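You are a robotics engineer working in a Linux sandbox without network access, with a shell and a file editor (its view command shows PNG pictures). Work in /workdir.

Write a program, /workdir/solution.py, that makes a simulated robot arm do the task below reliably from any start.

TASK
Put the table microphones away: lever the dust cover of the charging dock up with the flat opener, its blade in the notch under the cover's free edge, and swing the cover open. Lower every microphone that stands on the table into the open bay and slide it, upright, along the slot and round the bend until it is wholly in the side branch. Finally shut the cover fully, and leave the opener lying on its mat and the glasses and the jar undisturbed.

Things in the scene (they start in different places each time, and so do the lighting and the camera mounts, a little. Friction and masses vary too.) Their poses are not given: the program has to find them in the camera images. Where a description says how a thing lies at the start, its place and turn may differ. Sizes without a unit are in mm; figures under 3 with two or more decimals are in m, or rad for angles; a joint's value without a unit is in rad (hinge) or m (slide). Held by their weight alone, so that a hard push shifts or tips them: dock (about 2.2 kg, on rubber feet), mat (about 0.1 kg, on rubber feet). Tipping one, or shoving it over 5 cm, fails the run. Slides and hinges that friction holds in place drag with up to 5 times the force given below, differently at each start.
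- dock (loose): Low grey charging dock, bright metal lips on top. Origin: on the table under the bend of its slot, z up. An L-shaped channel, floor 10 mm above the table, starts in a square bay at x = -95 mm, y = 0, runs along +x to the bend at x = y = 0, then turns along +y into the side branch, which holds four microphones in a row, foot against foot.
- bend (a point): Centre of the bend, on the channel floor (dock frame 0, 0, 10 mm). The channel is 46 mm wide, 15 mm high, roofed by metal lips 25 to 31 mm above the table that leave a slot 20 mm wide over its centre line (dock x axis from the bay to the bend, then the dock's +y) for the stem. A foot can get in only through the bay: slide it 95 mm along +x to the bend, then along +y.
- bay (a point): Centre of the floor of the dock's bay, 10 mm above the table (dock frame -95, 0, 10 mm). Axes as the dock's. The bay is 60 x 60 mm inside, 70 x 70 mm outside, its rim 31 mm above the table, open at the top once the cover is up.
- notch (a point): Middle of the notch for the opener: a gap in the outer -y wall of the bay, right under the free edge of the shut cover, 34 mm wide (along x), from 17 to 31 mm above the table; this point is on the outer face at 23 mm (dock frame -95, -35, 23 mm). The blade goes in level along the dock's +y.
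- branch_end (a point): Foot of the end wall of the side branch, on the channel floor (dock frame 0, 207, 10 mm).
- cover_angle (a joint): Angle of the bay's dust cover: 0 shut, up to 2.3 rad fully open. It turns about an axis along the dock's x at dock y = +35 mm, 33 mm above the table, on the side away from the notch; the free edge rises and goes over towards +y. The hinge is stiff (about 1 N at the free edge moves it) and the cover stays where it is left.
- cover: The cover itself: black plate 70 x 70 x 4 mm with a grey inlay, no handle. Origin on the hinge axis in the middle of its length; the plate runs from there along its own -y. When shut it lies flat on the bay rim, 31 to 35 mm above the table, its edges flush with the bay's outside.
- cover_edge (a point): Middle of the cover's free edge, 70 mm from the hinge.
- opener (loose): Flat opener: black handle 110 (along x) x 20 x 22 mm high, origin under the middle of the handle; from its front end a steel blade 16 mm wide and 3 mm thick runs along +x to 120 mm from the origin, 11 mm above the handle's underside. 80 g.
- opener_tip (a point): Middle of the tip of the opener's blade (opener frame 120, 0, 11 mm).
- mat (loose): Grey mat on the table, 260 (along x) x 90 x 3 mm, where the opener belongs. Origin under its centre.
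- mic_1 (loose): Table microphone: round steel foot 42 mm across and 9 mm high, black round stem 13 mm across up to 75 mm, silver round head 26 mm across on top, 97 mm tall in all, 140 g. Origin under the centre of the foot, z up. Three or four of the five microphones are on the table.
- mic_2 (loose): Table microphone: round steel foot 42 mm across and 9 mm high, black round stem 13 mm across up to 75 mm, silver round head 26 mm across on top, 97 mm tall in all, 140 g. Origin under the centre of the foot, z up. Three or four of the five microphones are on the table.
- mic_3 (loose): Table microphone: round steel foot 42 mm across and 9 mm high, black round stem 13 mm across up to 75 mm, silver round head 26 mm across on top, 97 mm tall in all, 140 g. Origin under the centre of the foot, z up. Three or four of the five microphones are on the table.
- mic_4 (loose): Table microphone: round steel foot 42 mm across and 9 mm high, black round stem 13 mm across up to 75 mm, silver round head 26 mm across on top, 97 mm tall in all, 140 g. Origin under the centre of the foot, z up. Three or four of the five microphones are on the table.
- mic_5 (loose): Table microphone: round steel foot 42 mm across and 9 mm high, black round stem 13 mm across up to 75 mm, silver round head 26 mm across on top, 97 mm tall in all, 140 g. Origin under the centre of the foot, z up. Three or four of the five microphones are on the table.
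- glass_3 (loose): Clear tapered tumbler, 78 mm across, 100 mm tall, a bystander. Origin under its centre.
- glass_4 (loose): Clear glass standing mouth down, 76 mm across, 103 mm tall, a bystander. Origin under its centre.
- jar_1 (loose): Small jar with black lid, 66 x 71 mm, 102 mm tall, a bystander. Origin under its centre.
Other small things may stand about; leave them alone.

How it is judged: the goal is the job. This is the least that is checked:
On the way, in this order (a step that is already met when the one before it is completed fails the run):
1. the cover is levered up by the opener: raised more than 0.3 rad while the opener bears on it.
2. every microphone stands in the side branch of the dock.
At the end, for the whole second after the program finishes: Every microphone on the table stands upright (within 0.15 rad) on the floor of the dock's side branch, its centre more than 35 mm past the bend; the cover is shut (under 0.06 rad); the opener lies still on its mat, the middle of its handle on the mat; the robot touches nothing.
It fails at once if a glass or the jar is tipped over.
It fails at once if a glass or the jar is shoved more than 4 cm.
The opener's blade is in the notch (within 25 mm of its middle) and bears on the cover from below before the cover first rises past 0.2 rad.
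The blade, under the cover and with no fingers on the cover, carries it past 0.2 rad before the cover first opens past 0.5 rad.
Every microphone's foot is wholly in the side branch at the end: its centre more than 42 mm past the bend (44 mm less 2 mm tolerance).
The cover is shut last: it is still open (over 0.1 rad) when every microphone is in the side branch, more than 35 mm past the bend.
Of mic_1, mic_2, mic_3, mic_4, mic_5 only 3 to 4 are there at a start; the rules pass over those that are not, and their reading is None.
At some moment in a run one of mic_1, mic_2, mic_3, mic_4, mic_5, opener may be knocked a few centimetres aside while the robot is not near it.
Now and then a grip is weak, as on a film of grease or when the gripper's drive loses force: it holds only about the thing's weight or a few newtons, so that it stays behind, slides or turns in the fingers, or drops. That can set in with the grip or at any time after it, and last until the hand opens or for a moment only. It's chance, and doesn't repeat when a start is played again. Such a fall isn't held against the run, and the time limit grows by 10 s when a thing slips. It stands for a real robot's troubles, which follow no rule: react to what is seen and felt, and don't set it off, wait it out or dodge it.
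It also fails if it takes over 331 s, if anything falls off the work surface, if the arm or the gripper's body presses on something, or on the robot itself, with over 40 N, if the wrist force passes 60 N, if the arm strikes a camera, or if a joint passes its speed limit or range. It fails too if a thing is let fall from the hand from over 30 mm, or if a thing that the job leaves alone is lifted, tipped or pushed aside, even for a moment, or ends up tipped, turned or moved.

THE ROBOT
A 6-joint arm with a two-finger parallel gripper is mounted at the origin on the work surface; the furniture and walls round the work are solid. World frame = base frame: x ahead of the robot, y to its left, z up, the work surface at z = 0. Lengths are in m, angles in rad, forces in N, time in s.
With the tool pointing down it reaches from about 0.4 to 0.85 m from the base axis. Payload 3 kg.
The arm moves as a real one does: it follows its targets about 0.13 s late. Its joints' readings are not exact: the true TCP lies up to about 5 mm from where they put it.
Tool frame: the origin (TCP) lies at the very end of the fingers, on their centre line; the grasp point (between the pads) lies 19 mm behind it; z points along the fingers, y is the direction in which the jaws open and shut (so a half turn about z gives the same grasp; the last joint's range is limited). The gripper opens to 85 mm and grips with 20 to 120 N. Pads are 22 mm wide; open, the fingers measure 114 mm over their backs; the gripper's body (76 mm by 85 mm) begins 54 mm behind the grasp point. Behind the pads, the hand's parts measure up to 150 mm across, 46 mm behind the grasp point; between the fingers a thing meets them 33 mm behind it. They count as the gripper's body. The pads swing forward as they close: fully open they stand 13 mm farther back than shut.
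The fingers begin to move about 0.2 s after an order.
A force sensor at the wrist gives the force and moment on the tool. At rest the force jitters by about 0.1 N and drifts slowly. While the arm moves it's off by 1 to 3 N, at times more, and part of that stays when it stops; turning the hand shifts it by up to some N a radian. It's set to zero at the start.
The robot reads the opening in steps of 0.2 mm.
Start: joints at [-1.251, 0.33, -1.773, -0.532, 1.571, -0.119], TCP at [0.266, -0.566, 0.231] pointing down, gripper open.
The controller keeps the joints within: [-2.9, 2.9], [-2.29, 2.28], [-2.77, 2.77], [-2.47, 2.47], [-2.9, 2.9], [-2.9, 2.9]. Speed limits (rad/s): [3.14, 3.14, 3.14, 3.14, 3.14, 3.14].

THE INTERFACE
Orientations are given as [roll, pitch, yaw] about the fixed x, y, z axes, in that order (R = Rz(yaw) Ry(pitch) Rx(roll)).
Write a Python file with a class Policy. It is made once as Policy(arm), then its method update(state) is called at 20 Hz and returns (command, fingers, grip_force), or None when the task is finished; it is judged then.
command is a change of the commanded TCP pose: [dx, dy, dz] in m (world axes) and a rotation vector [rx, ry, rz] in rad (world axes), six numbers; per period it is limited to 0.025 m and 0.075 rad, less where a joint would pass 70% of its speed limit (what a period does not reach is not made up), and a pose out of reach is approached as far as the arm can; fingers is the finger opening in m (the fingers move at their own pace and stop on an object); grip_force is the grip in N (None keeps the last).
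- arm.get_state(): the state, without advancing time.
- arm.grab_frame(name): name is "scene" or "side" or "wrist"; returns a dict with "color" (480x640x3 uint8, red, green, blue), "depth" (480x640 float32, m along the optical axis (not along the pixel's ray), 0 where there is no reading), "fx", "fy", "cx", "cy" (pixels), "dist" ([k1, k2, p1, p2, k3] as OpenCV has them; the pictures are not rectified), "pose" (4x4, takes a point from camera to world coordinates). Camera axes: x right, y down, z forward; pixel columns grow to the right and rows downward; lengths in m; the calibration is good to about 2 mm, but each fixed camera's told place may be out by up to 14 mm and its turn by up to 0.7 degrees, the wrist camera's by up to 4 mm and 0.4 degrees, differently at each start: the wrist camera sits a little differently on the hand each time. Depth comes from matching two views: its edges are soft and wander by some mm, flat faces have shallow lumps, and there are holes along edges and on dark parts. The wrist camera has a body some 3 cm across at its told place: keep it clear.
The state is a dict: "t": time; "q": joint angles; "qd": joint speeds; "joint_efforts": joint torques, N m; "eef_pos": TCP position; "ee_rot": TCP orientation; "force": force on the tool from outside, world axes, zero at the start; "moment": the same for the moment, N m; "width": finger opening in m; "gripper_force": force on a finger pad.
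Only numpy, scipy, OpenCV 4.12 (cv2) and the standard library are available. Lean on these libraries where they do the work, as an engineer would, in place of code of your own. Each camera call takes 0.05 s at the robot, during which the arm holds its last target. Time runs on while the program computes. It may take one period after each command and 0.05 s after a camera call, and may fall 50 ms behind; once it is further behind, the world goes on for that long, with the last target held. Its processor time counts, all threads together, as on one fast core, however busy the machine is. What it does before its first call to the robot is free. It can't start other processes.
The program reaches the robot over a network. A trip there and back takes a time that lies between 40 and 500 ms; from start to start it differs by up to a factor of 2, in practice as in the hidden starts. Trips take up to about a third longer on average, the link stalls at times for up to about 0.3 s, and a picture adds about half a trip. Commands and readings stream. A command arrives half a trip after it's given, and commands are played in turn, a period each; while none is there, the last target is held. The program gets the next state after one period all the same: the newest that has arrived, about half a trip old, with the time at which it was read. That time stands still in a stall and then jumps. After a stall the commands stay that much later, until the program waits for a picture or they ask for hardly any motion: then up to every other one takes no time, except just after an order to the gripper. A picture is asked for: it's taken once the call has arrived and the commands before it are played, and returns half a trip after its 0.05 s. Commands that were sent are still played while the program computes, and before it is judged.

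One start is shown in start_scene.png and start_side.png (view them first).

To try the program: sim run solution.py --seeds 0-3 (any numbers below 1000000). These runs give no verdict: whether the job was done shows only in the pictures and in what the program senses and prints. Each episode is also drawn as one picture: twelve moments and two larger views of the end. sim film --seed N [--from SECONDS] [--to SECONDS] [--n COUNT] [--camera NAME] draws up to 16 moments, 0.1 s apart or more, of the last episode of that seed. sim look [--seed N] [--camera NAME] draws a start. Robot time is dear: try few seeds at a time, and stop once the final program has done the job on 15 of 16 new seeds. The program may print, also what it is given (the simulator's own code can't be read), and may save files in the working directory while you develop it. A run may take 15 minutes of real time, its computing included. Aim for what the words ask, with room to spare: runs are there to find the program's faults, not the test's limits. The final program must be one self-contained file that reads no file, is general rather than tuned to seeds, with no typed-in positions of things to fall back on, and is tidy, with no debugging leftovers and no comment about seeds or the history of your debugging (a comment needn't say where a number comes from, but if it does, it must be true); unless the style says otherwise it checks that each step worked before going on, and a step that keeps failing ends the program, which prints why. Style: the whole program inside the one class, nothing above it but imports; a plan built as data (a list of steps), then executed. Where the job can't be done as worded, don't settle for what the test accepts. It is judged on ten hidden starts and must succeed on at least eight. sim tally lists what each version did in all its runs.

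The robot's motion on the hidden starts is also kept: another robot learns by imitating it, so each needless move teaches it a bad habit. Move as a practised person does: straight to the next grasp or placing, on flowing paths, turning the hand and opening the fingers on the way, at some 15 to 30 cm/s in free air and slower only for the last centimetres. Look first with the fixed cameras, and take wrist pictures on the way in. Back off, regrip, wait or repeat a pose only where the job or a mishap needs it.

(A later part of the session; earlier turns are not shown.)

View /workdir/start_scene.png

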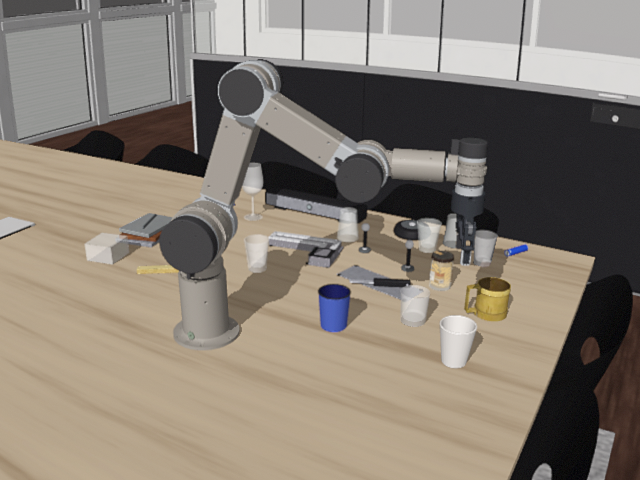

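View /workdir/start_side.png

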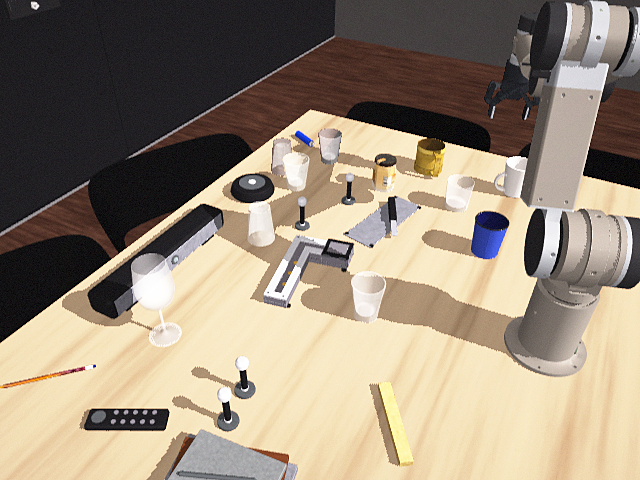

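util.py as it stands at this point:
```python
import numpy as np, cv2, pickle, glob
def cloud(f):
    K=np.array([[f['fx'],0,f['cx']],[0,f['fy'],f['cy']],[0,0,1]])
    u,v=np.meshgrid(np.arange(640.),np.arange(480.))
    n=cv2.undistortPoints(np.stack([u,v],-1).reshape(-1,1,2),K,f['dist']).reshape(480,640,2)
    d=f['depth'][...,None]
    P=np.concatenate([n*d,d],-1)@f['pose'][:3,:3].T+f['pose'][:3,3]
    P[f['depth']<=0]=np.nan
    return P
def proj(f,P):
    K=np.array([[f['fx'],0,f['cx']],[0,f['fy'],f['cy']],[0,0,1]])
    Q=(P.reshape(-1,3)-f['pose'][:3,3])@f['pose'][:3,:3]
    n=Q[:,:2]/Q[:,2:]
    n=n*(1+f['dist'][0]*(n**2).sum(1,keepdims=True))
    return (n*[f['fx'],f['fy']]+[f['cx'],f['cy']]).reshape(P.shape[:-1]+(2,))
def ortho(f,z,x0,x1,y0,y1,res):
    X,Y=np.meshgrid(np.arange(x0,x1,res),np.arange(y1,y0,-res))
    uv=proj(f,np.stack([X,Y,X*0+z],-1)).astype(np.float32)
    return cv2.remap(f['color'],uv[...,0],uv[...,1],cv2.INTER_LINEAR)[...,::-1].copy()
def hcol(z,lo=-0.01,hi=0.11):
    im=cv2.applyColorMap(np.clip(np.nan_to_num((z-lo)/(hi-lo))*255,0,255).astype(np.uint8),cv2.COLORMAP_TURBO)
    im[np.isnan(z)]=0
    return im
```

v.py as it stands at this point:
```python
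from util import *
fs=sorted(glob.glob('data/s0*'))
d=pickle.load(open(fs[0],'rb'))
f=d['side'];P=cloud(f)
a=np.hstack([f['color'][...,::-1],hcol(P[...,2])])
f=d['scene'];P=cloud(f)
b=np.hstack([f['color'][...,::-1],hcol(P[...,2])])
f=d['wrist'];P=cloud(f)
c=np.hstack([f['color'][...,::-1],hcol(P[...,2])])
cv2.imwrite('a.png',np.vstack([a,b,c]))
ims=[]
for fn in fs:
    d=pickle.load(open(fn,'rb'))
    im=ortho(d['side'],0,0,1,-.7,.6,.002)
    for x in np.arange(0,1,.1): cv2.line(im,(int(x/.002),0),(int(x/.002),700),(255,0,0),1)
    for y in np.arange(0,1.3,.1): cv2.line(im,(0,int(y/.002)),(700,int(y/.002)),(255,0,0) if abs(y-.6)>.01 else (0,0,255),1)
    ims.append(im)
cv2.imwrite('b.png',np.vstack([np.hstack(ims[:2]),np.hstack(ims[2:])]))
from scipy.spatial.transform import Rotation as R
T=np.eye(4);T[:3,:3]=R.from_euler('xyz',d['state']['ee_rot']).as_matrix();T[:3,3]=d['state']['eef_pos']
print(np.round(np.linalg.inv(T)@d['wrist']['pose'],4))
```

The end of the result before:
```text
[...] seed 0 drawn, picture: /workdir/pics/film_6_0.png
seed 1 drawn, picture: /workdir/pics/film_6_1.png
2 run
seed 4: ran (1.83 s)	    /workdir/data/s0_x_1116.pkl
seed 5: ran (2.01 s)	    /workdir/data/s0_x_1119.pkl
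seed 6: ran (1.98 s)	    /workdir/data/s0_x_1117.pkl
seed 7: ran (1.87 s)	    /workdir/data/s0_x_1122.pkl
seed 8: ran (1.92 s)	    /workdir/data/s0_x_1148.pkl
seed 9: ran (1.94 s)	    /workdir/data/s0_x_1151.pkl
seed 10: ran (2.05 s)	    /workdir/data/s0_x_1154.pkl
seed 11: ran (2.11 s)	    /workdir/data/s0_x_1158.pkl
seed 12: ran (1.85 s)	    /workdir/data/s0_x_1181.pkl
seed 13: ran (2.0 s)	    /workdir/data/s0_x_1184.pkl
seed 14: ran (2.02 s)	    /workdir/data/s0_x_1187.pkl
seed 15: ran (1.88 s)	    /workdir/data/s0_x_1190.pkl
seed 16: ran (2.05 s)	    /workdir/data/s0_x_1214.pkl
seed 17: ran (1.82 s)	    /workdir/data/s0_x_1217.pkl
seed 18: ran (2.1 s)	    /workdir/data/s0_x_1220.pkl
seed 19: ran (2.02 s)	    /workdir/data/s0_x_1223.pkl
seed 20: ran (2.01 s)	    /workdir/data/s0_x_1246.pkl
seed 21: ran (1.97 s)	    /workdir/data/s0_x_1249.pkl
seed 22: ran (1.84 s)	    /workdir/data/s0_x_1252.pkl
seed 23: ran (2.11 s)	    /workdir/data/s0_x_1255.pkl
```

```bash
cd /workdir; cat > v.py <<'E'
from util import *
np.set_printoptions(precision=4,suppress=True,linewidth=200)
log,fr=pickle.load(open('data/p1_1076.pkl','rb'))
log2,fr2=pickle.load(open('data/p1_1077.pkl','rb'))
rows=[]
for i in [2,4,6,8,10]:
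    f=fr[i+1];P=cloud(f)
    rows.append(np.hstack([fr[i]['color'][...,::-1],hcol(P[...,2],-.01,.06),fr2[i+1]['color'][...,::-1]]))
    print(fr[i]['pose'][:3,3]-f['pose'][:3,3], f['pose'][:3,3])
cv2.imwrite('a.png',np.vstack(rows[:3]));
rows.append(np.hstack([fr[12]['color'][...,::-1],fr[13]['color'][...,::-1],fr2[12]['color'][...,::-1]]))
cv2.imwrite('b.png',np.vstack(rows[3:]))
for st,p,y in log[::4]: print(round(st['t'],2),(st['eef_pos']-p)*1000,st['ee_rot'][:2],round(st['ee_rot'][2]-y,4),st['force'],round(st['width'],4))
ims=[]
for fn in sorted(glob.glob('data/s0_x*')):
    d=pickle.load(open(fn,'rb'))
    ims.append(ortho(d['side'],0,0.15,.95,-.55,.6,.003))
cv2.imwrite('c.png',np.vstack([np.hstack(ims[i:i+7]+[ims[0]*0]*(7-len(ims[i:i+7]))) for i in (0,7,14)]))
E
python3 v.py
```

View /workdir/a.png

View /workdir/b.png

View /workdir/c.png

```text
[ 0.0001 -0.0029  0.0031] [ 0.4339 -0.1638  0.2836]
[-0.0066 -0.0084 -0.0017] [0.5239 0.0362 0.2935]
[ 0.0012 -0.0088  0.0035] [0.524  0.1063 0.2736]
[-0.0119 -0.0121 -0.0025] [0.6039 0.1962 0.2835]
[ 0.0025 -0.0075 -0.0022] [0.484  0.4262 0.2941]
0.0 [-0.1128 -0.2231  0.0622] [-3.1415  0.0011] -0.0019 [0. 0. 0.] 0.0854
0.55 [-2.8099 -5.534   1.5206] [-3.1415  0.0012] -0.0462 [-0.0491 -0.1784 -0.0854] 0.0854
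0.75 [ -9.2192 -15.979    4.3104] [-3.1413  0.0024] -0.126 [-0.9606 -0.4477  0.2963] 0.085
0.96 [-13.0313 -24.1203   6.8303] [-3.1413  0.0013] -0.1943 [-1.1786 -0.5222  0.1245] 0.085
1.16 [-16.7852 -31.8245   8.987 ] [-3.1412  0.0013] -0.2581 [-0.8253 -0.0769 -0.0905] 0.085
1.35 [-20.3889 -39.258   11.0594] [-3.141   0.0012] -0.3193 [-2.081   0.3902 -0.9925] 0.085
1.56 [-22.1901 -43.1728  12.1642] [-3.1408  0.001 ] -0.3511 [-3.1985  0.1199  0.0712] 0.085
1.75 [-24.7891 -48.6134  13.6923] [-3.1407  0.0008] -0.3957 [-3.2036 -0.2317 -0.3575] 0.085
1.95 [-25.2455 -49.8133  13.9822] [-3.1405  0.0006] -0.4055 [-2.7843 -1.7245 -0.3878] 0.085
2.16 [-23.8872 -47.443   13.3371] [-3.1405  0.0003] -0.3854 [-5.2814 -2.4766 -0.4209] 0.085
2.35 [-22.9333 -45.8172  12.9043] [-3.1405  0.0001] -0.3714 [-4.5657 -3.609  -0.2916] 0.085
2.55 [-20.2119 -40.8843  12.1696] [ 3.1413 -0.    ] -0.3296 [-4.742  -4.6865 -0.2229] 0.085
2.75 [-16.1585 -34.7753  13.6316] [3.1348 0.0021] -0.2736 [-3.8323 -4.6624 -0.7255] 0.085
2.96 [-11.4314 -25.7381  11.5005] [3.1344 0.0035] -0.1984 [-3.9819 -5.9481  0.3577] 0.085
3.16 [ -6.781  -16.7546   8.9951] [3.1348 0.0043] -0.1238 [-3.7432 -6.6253 -0.6436] 0.085
3.35 [-2.1386 -7.583   6.3029] [3.1352 0.0046] -0.0483 [-3.2791 -7.415   0.4033] 0.085
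3.77 [ 0.1486 -0.4462  1.0305] [3.1409 0.0006] -0.0005 [-3.0842 -7.0362 -0.0765] 0.085
3.96 [ 0.128  -0.2565  0.6796] [3.1414 0.0001] -0.0 [-2.9603 -7.1131  0.004 ] 0.085
4.16 [-0.3685 -1.3287  0.5508] [3.1415 0.0001] -0.0 [-3.1379 -7.3755  0.0144] 0.085
4.57 [-11.8181 -26.6702  -0.8191] [-3.1415 -0.    ] 0.0005 [-3.0822 -7.3626 -0.1151] 0.085
4.77 [-27.9972 -62.6096  -4.3372] [-3.1396 -0.0014] 0.0029 [-4.1233 -8.7499  0.0117] 0.085
4.97 [-36.2537 -81.2546  -6.2635] [-3.1406 -0.0005] 0.0031 [-2.6396 -7.6933  0.8353] 0.085
5.17 [-33.9258 -70.1883  -6.0234] [-3.139  -0.0011] 0.0032 [-3.7004 -8.6836 -1.5032] 0.085
5.37 [-17.8422 -35.2618  -2.4849] [3.1407 0.0002] 0.0039 [-2.8774 -6.6985  0.2278] 0.085
5.77 [-0.7641 -0.146   0.0886] [3.1414 0.    ] 0.0015 [-2.827  -7.1021 -0.1781] 0.085
5.97 [-0.1643 -0.1923  0.4053] [3.1414 0.    ] 0.0004 [-2.9672 -7.2101  0.1651] 0.085
6.17 [ 0.0082 -0.2463  0.4886] [3.1415 0.    ] -0.0 [-3.0457 -7.0223 -0.0579] 0.085
6.57 [  0.0808 -17.761    5.5296] [ 3.1416 -0.    ] -0.0001 [-3.0749 -7.2144 -0.2076] 0.085
6.77 [  0.305  -44.6412  13.0508] [-3.1378 -0.0008] -0.0008 [-3.3649 -7.9987 -0.7163] 0.085
6.97 [  1.9701 -32.3277  10.9545] [3.1403 0.0002] -0.0003 [-3.1989 -7.1174  0.0465] 0.085
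7.38 [ 0.456  -0.2573  0.82  ] [ 3.1414 -0.    ] 0.0004 [-2.5473 -6.9799 -0.1424] 0.085
7.57 [ 0.2501 -0.1905  0.6715] [3.1414 0.    ] -0.0 [-2.9021 -7.1112  0.0314] 0.085
7.77 [ 0.1631 -0.1619  0.6073] [3.1415 0.    ] 0.0 [-2.8266 -7.1265 -0.0552] 0.085
8.18 [-19.908  -22.6814  -1.9656] [-3.1416 -0.    ] -0.0001 [-2.7476 -6.9498 -0.017 ] 0.085
8.38 [-51.0294 -56.3793  -6.73  ] [3.1406 0.0001] -0.0011 [-3.9576 -8.6781 -0.2058] 0.085
8.57 [-36.092  -40.4667  -4.9119] [ 3.1405 -0.    ] -0.001 [-2.6736 -7.3051 -0.9051] 0.085
8.97 [-1.0822 -0.5593 -0.3096] [3.1415 0.    ] 0.0001 [-2.9483 -7.4113  0.1354] 0.085
9.18 [-0.1867 -0.3241  0.3042] [ 3.1414 -0.0001] -0.0002 [-3.1851 -7.1701  0.1347] 0.085
9.38 [ 0.0157 -0.2718  0.4785] [ 3.1415 -0.    ] -0.0001 [-2.9782 -6.9015 -0.1142] 0.085
9.82 [  7.4834 -14.4195  -0.1294] [-3.1415 -0.    ] -0.0 [-3.0549 -7.1263 -0.1376] 0.085
10.02 [ 26.256  -46.5107  -1.9842] [-3.1412  0.0001] -0.0009 [-2.4616 -7.2521  0.8823] 0.085
10.22 [ 36.6821 -70.4111  -5.2964] [-3.1341  0.001 ] -0.0006 [-3.6784 -7.0899  0.1147] 0.085
10.42 [ 40.5885 -77.2662  -5.2827] [-3.1347  0.0016] -0.0002 [-3.0716 -6.8519  0.6416] 0.085
10.62 [ 33.6037 -62.6675  -4.0462] [-3.1372  0.0016] 0.0001 [-2.2779 -7.5935  0.1353] 0.085
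10.82 [ 19.2891 -38.3736  -3.7826] [-3.1389  0.0012] 0.0008 [-3.3671 -7.6579  0.5116] 0.085
11.23 [-0.0835 -0.538   1.0254] [ 3.1407 -0.0005] 0.0003 [-3.0512 -6.6802 -0.1139] 0.085
11.43 [ 0.163  -0.2487  1.4148] [ 3.1403 -0.0008] -0.0002 [-3.0029 -7.1808 -0.1514] 0.085
11.62 [ 0.2727 -0.1892  1.5072] [ 3.1401 -0.0008] -0.0002 [-3.2253 -7.0598  0.0928] 0.085
12.03 [ 0.1502 -0.2716  0.5678] [ 3.1415 -0.    ] -0.0002 [-2.9266 -7.1806 -0.1719] 0.085
12.23 [ 0.1363 -0.2445  0.568 ] [ 3.1415 -0.    ] -0.0002 [-2.9536 -6.872  -0.1257] 0.085
12.43 [ 0.1496 -0.277   0.5313] [-3.1416 -0.    ] -0.0002 [-3.1228 -6.8794 -0.1237] 0.0586
12.63 [ 0.1248 -0.26    0.5324] [3.1416 0.    ] -0.0001 [-3.0669 -6.9421  0.1679] 0.0277
12.83 [ 0.1433 -0.2602  0.5427] [ 3.1415 -0.    ] -0.0002 [-2.9716 -7.0502 -0.0116] 0.0002
13.03 [ 0.1685 -0.2599  0.5759] [ 3.1415 -0.0001] -0.0002 [-3.0023 -6.9647 -0.0543] 0.0
```

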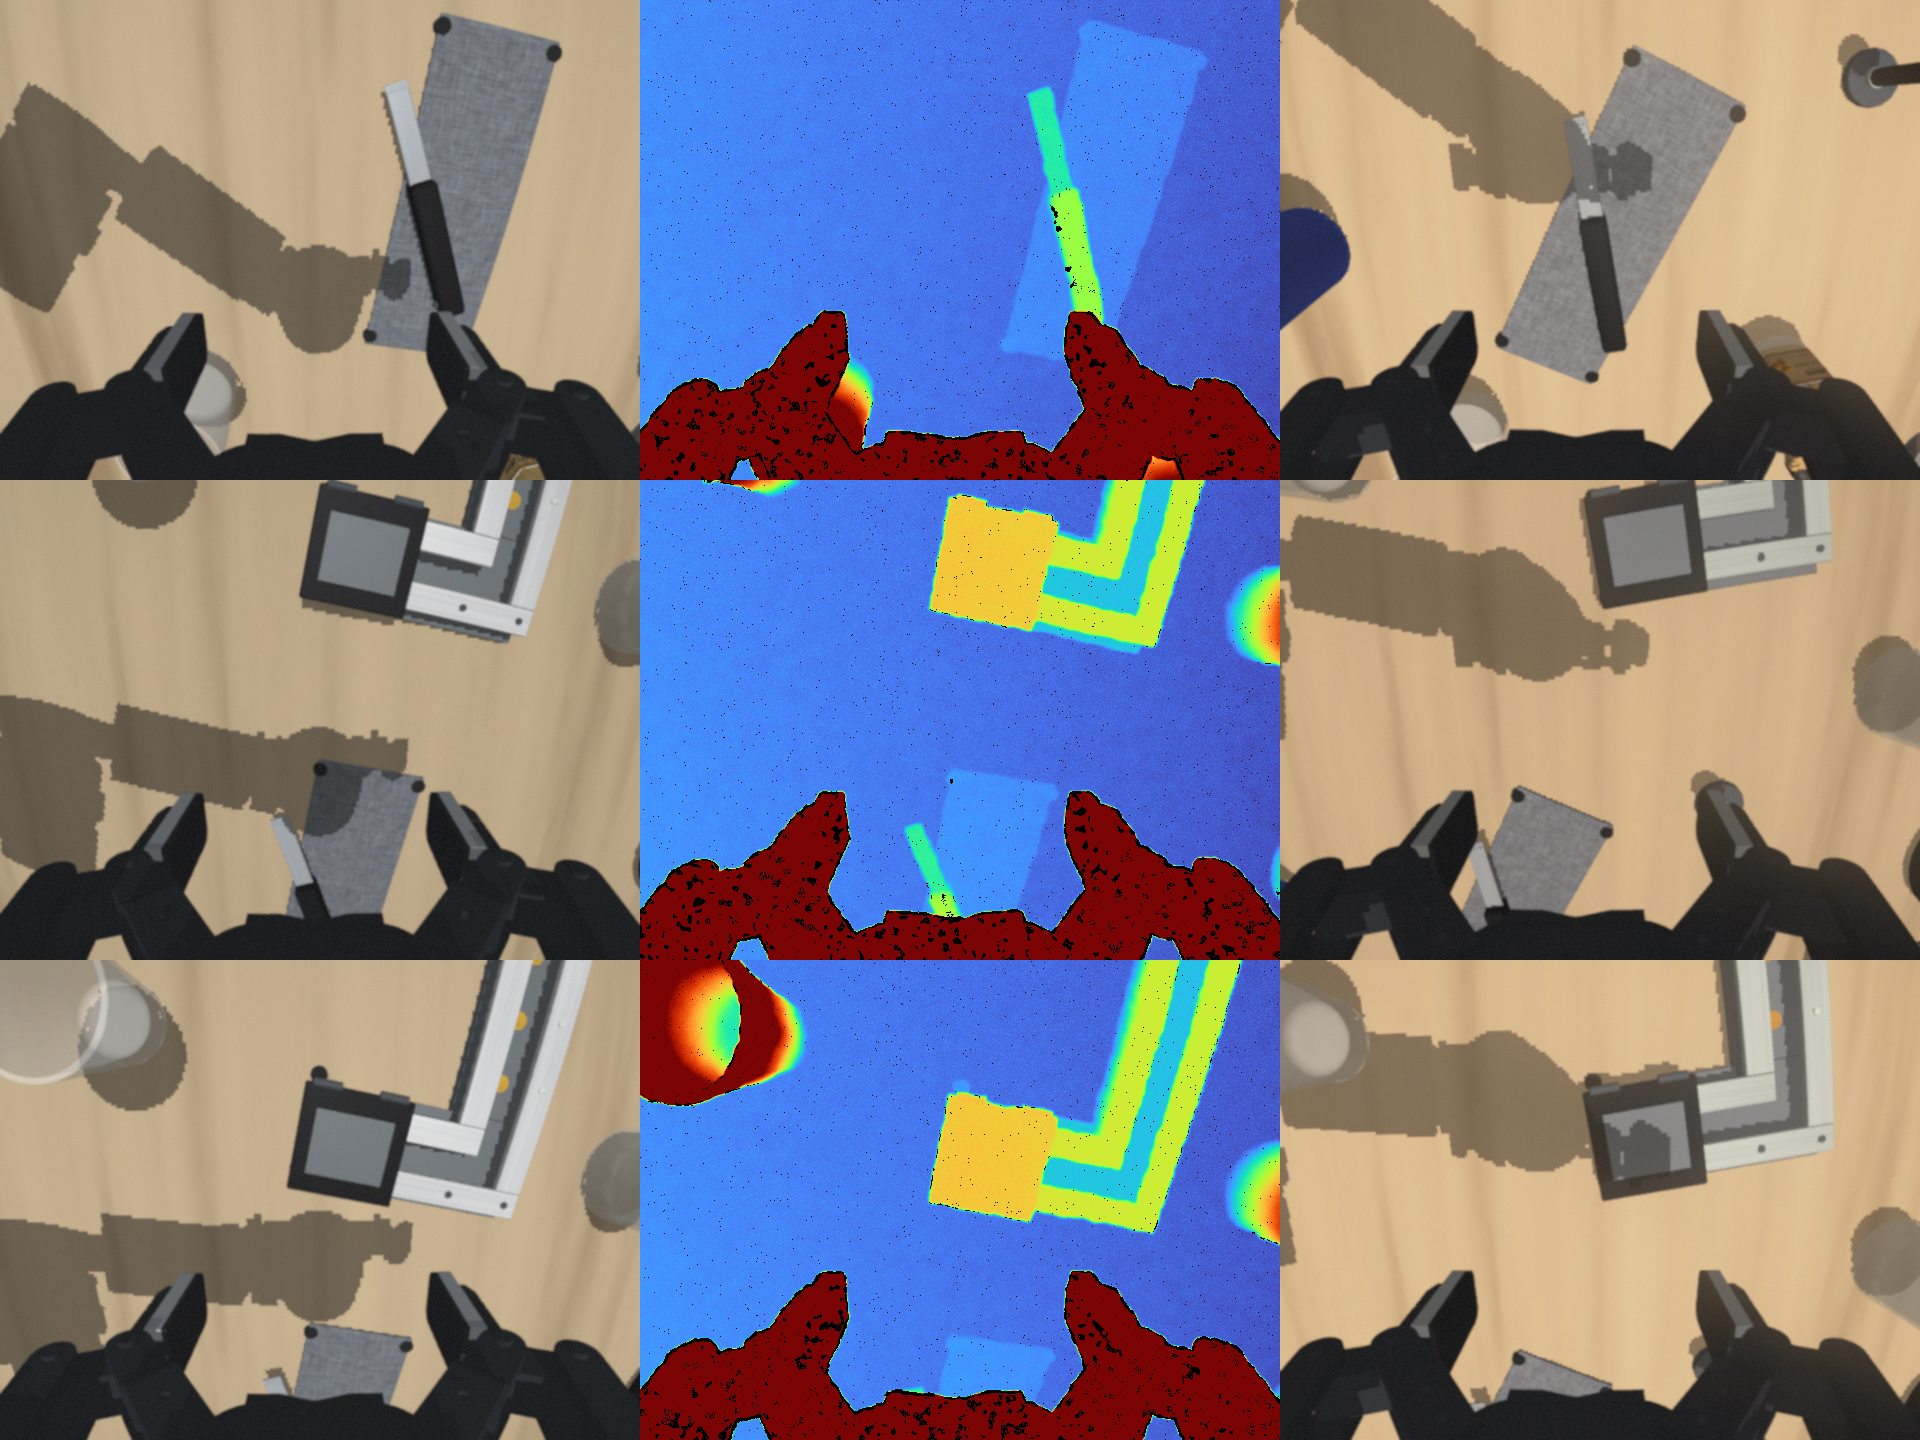

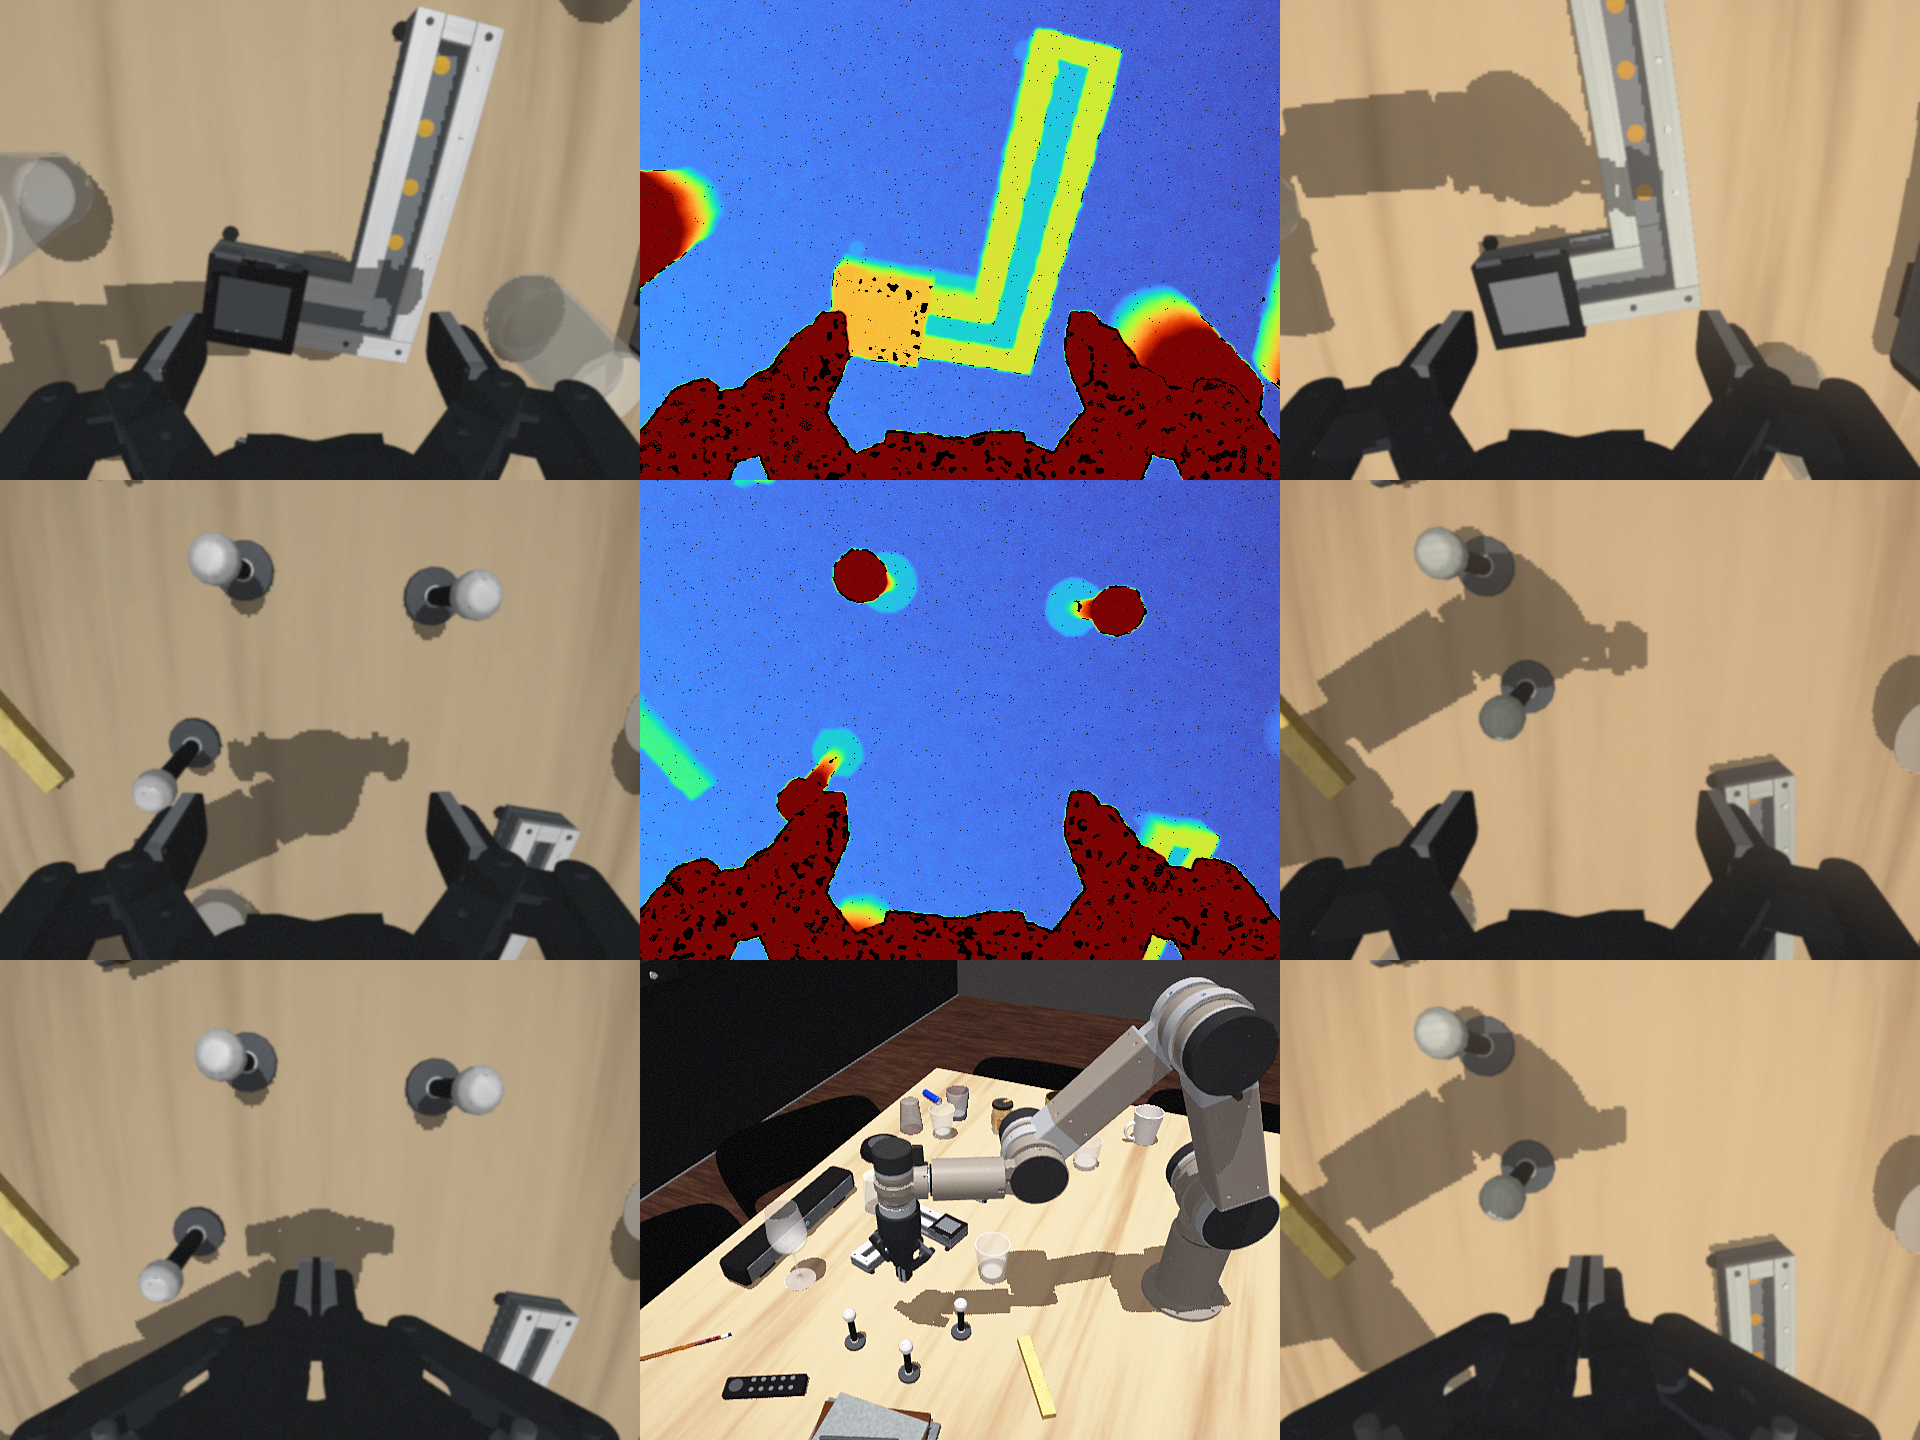

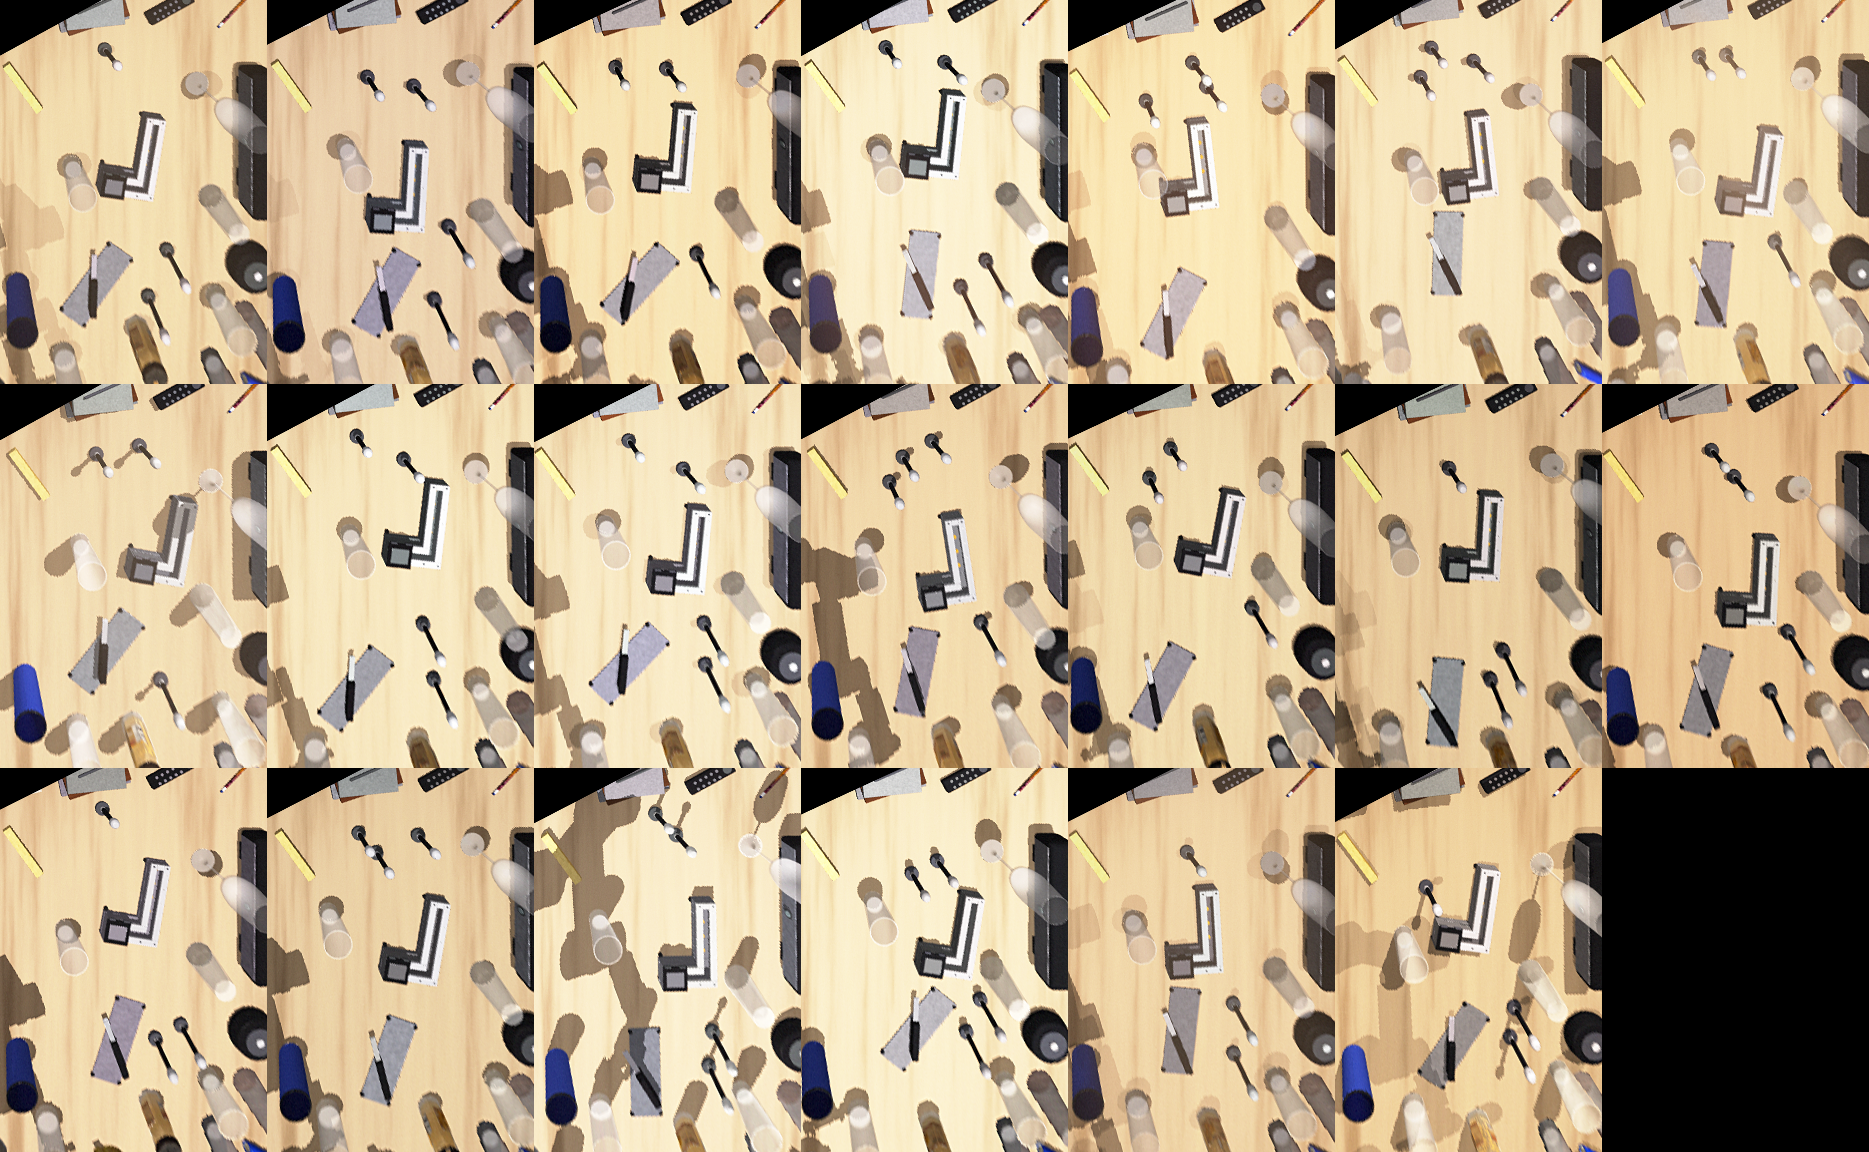

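```bash
cd /workdir; cat > v.py <<'E'
from util import *
np.set_printoptions(precision=4,suppress=True,linewidth=200)
def plane(P,quad=False):
    Q=P[::3,::3].reshape(-1,3);Q=Q[np.abs(Q[:,2])<.02]
    c=Q.mean(0)
    A=np.c_[Q[:,:2]-c[:2],np.ones(len(Q))]
    m=np.ones(len(Q),bool)
    for t in [.006,.003,.002,.0015,.0015]:
        k=np.linalg.lstsq(A[m],Q[m,2],rcond=None)[0]; r=Q[:,2]-A@k; m=np.abs(r)<t
    return k,c,r[m].std()
ims=[]
for fn in ['data/p1_1076.pkl','data/p1_1077.pkl']:
    log,fr=pickle.load(open(fn,'rb'))
    for i,f in enumerate(fr[1:13]):
        P=cloud(f);k,c,s=plane(P);print(i+1,k,c,s)
        z=P[...,2]-((P[...,:2]-c[:2])@k[:2]+k[2])
        if i+1 in(1,3,9): ims.append(hcol(z,-.004,.004))
        if i+1==9:
            h=np.histogram(z[np.isfinite(z)],np.arange(.005,.04,.001))[0];print(h)
cv2.imwrite('a.png',np.vstack([np.hstack(ims[:3]),np.hstack(ims[3:])]))
f=fr[9]
cv2.imwrite('b.png',np.hstack([ortho(f,.031,.45,.7,-.03,.29,.0003),ortho(pickle.load(open('data/p1_1076.pkl','rb'))[1][9],.031,.48,.75,-.03,.29,.0003)]))
for fn in sorted(glob.glob('data/s0_*')):
    d=pickle.load(open(fn,'rb'));print(plane(cloud(d['wrist']))[0])
E
python3 v.py
```

View /workdir/a.png

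View /workdir/b.png

```text
1 [ 0.0013  0.0086 -0.0004] [ 0.2485 -0.5522  0.0001] 0.0006825914824112358
2 [-0.0114  0.0015 -0.0002] [ 0.4335 -0.232   0.0004] 0.00064190729512045
3 [-0.0115  0.0012 -0.0002] [ 0.4329 -0.2275  0.0004] 0.0006438154864410433
4 [-0.012  -0.0013 -0.0002] [ 0.5078 -0.0515  0.0007] 0.0006448206529523373
5 [-0.0119 -0.0014 -0.0002] [ 0.5137 -0.0434  0.0007] 0.0006473023086231673
6 [-0.0119 -0.0022 -0.0002] [0.5235 0.0178 0.0009] 0.0006353886299894845
7 [-0.0119 -0.0022 -0.0002] [0.5232 0.0279 0.0009] 0.0006370574281210769
8 [-0.0117 -0.0031 -0.0002] [0.5832 0.127  0.0008] 0.0006479541782268342
9 [-0.0117 -0.0033 -0.0002] [0.598  0.1392 0.0007] 0.0006446811468780689
[ 539  433  415  576 2405 4703 2198  682  523  488  490  472  486  487  494  528  513  557  548  565  600  636  628  785 1385 5675 9533 3120  593 1747 3753 1566  305  201]
10 [-0.0103 -0.0054 -0.0003] [0.485  0.3513 0.0002] 0.0006495886923210961
11 [-0.0103 -0.0055 -0.0003] [0.4832 0.3587 0.0002] 0.0006423098734447543
12 [-0.0102 -0.0055 -0.0003] [0.4825 0.36   0.0002] 0.000649951189455062
1 [-0.0025  0.0073 -0.0008] [ 0.2459 -0.5552 -0.0002] 0.000680282693494208
2 [-0.0075  0.0009 -0.0007] [ 0.4396 -0.2303  0.0002] 0.000646319570438848
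3 [-0.0076  0.0008 -0.0007] [ 0.4391 -0.2258  0.0002] 0.0006517503472785968
4 [-0.008  -0.0019 -0.0006] [ 0.5112 -0.0494  0.0001] 0.0006454435259741861
5 [-0.008  -0.002  -0.0006] [ 0.517  -0.0426  0.0001] 0.0006424977988615205
6 [-0.0079 -0.0026 -0.0006] [0.5192 0.024  0.0002] 0.0006386839697927944
7 [-0.0079 -0.0027 -0.0006] [0.5172 0.0345 0.0002] 0.0006345017985008574
8 [-0.0077 -0.0036 -0.0007] [0.5914 0.1194 0.0001] 0.0006401947321244864
9 [-0.0077 -0.0037 -0.0007] [0.6024 0.1327 0.0001] 0.0006446085860582364
[ 388  361  364  540 2472 4943 2330  607  438  363  388  359  357  354  426  423  409  428  421  425  457  440  481  605 1282 5638 8651 2692  514 2177 4490 1537  169   81]
10 [-0.0063 -0.0059 -0.0007] [ 0.4875  0.3515 -0.0003] 0.0006491120092172489
11 [-0.0063 -0.0059 -0.0008] [ 0.4857  0.3589 -0.0003] 0.0006465142230876166
12 [-0.0063 -0.0059 -0.0008] [ 0.4874  0.361  -0.0002] 0.0006469897269697358
[-0.0012  0.0081 -0.0018]
[-0.0061  0.0037 -0.0036]
[-0.0024  0.0073 -0.0007]
[ 0.0013  0.0086 -0.0004]
[-0.0028  0.0076 -0.004 ]
[-0.0021  0.0081  0.0013]
[-0.0036  0.0045 -0.0033]
[-0.006   0.0083 -0.0026]
[-0.0069  0.0047 -0.0002]
[-0.0025  0.0009 -0.0001]
[-0.0001  0.0068 -0.0033]
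[-0.0089  0.0038 -0.004 ]
[-0.0008  0.0072  0.001 ]
[-0.0047  0.0003  0.0007]
[ 0.      0.0052 -0.0012]
[-0.0034  0.0119  0.0017]
[-0.0058  0.0059 -0.0004]
[-0.0061  0.0039  0.0003]
[-0.0034  0.0052 -0.0003]
[-0.0012  0.0013 -0.0011]
[-0.0028  0.0098 -0.0009]
[-0.0064  0.0027 -0.0004]
[-0.0027  0.0022 -0.0029]
[-0.007   0.0075  0.0018]
```

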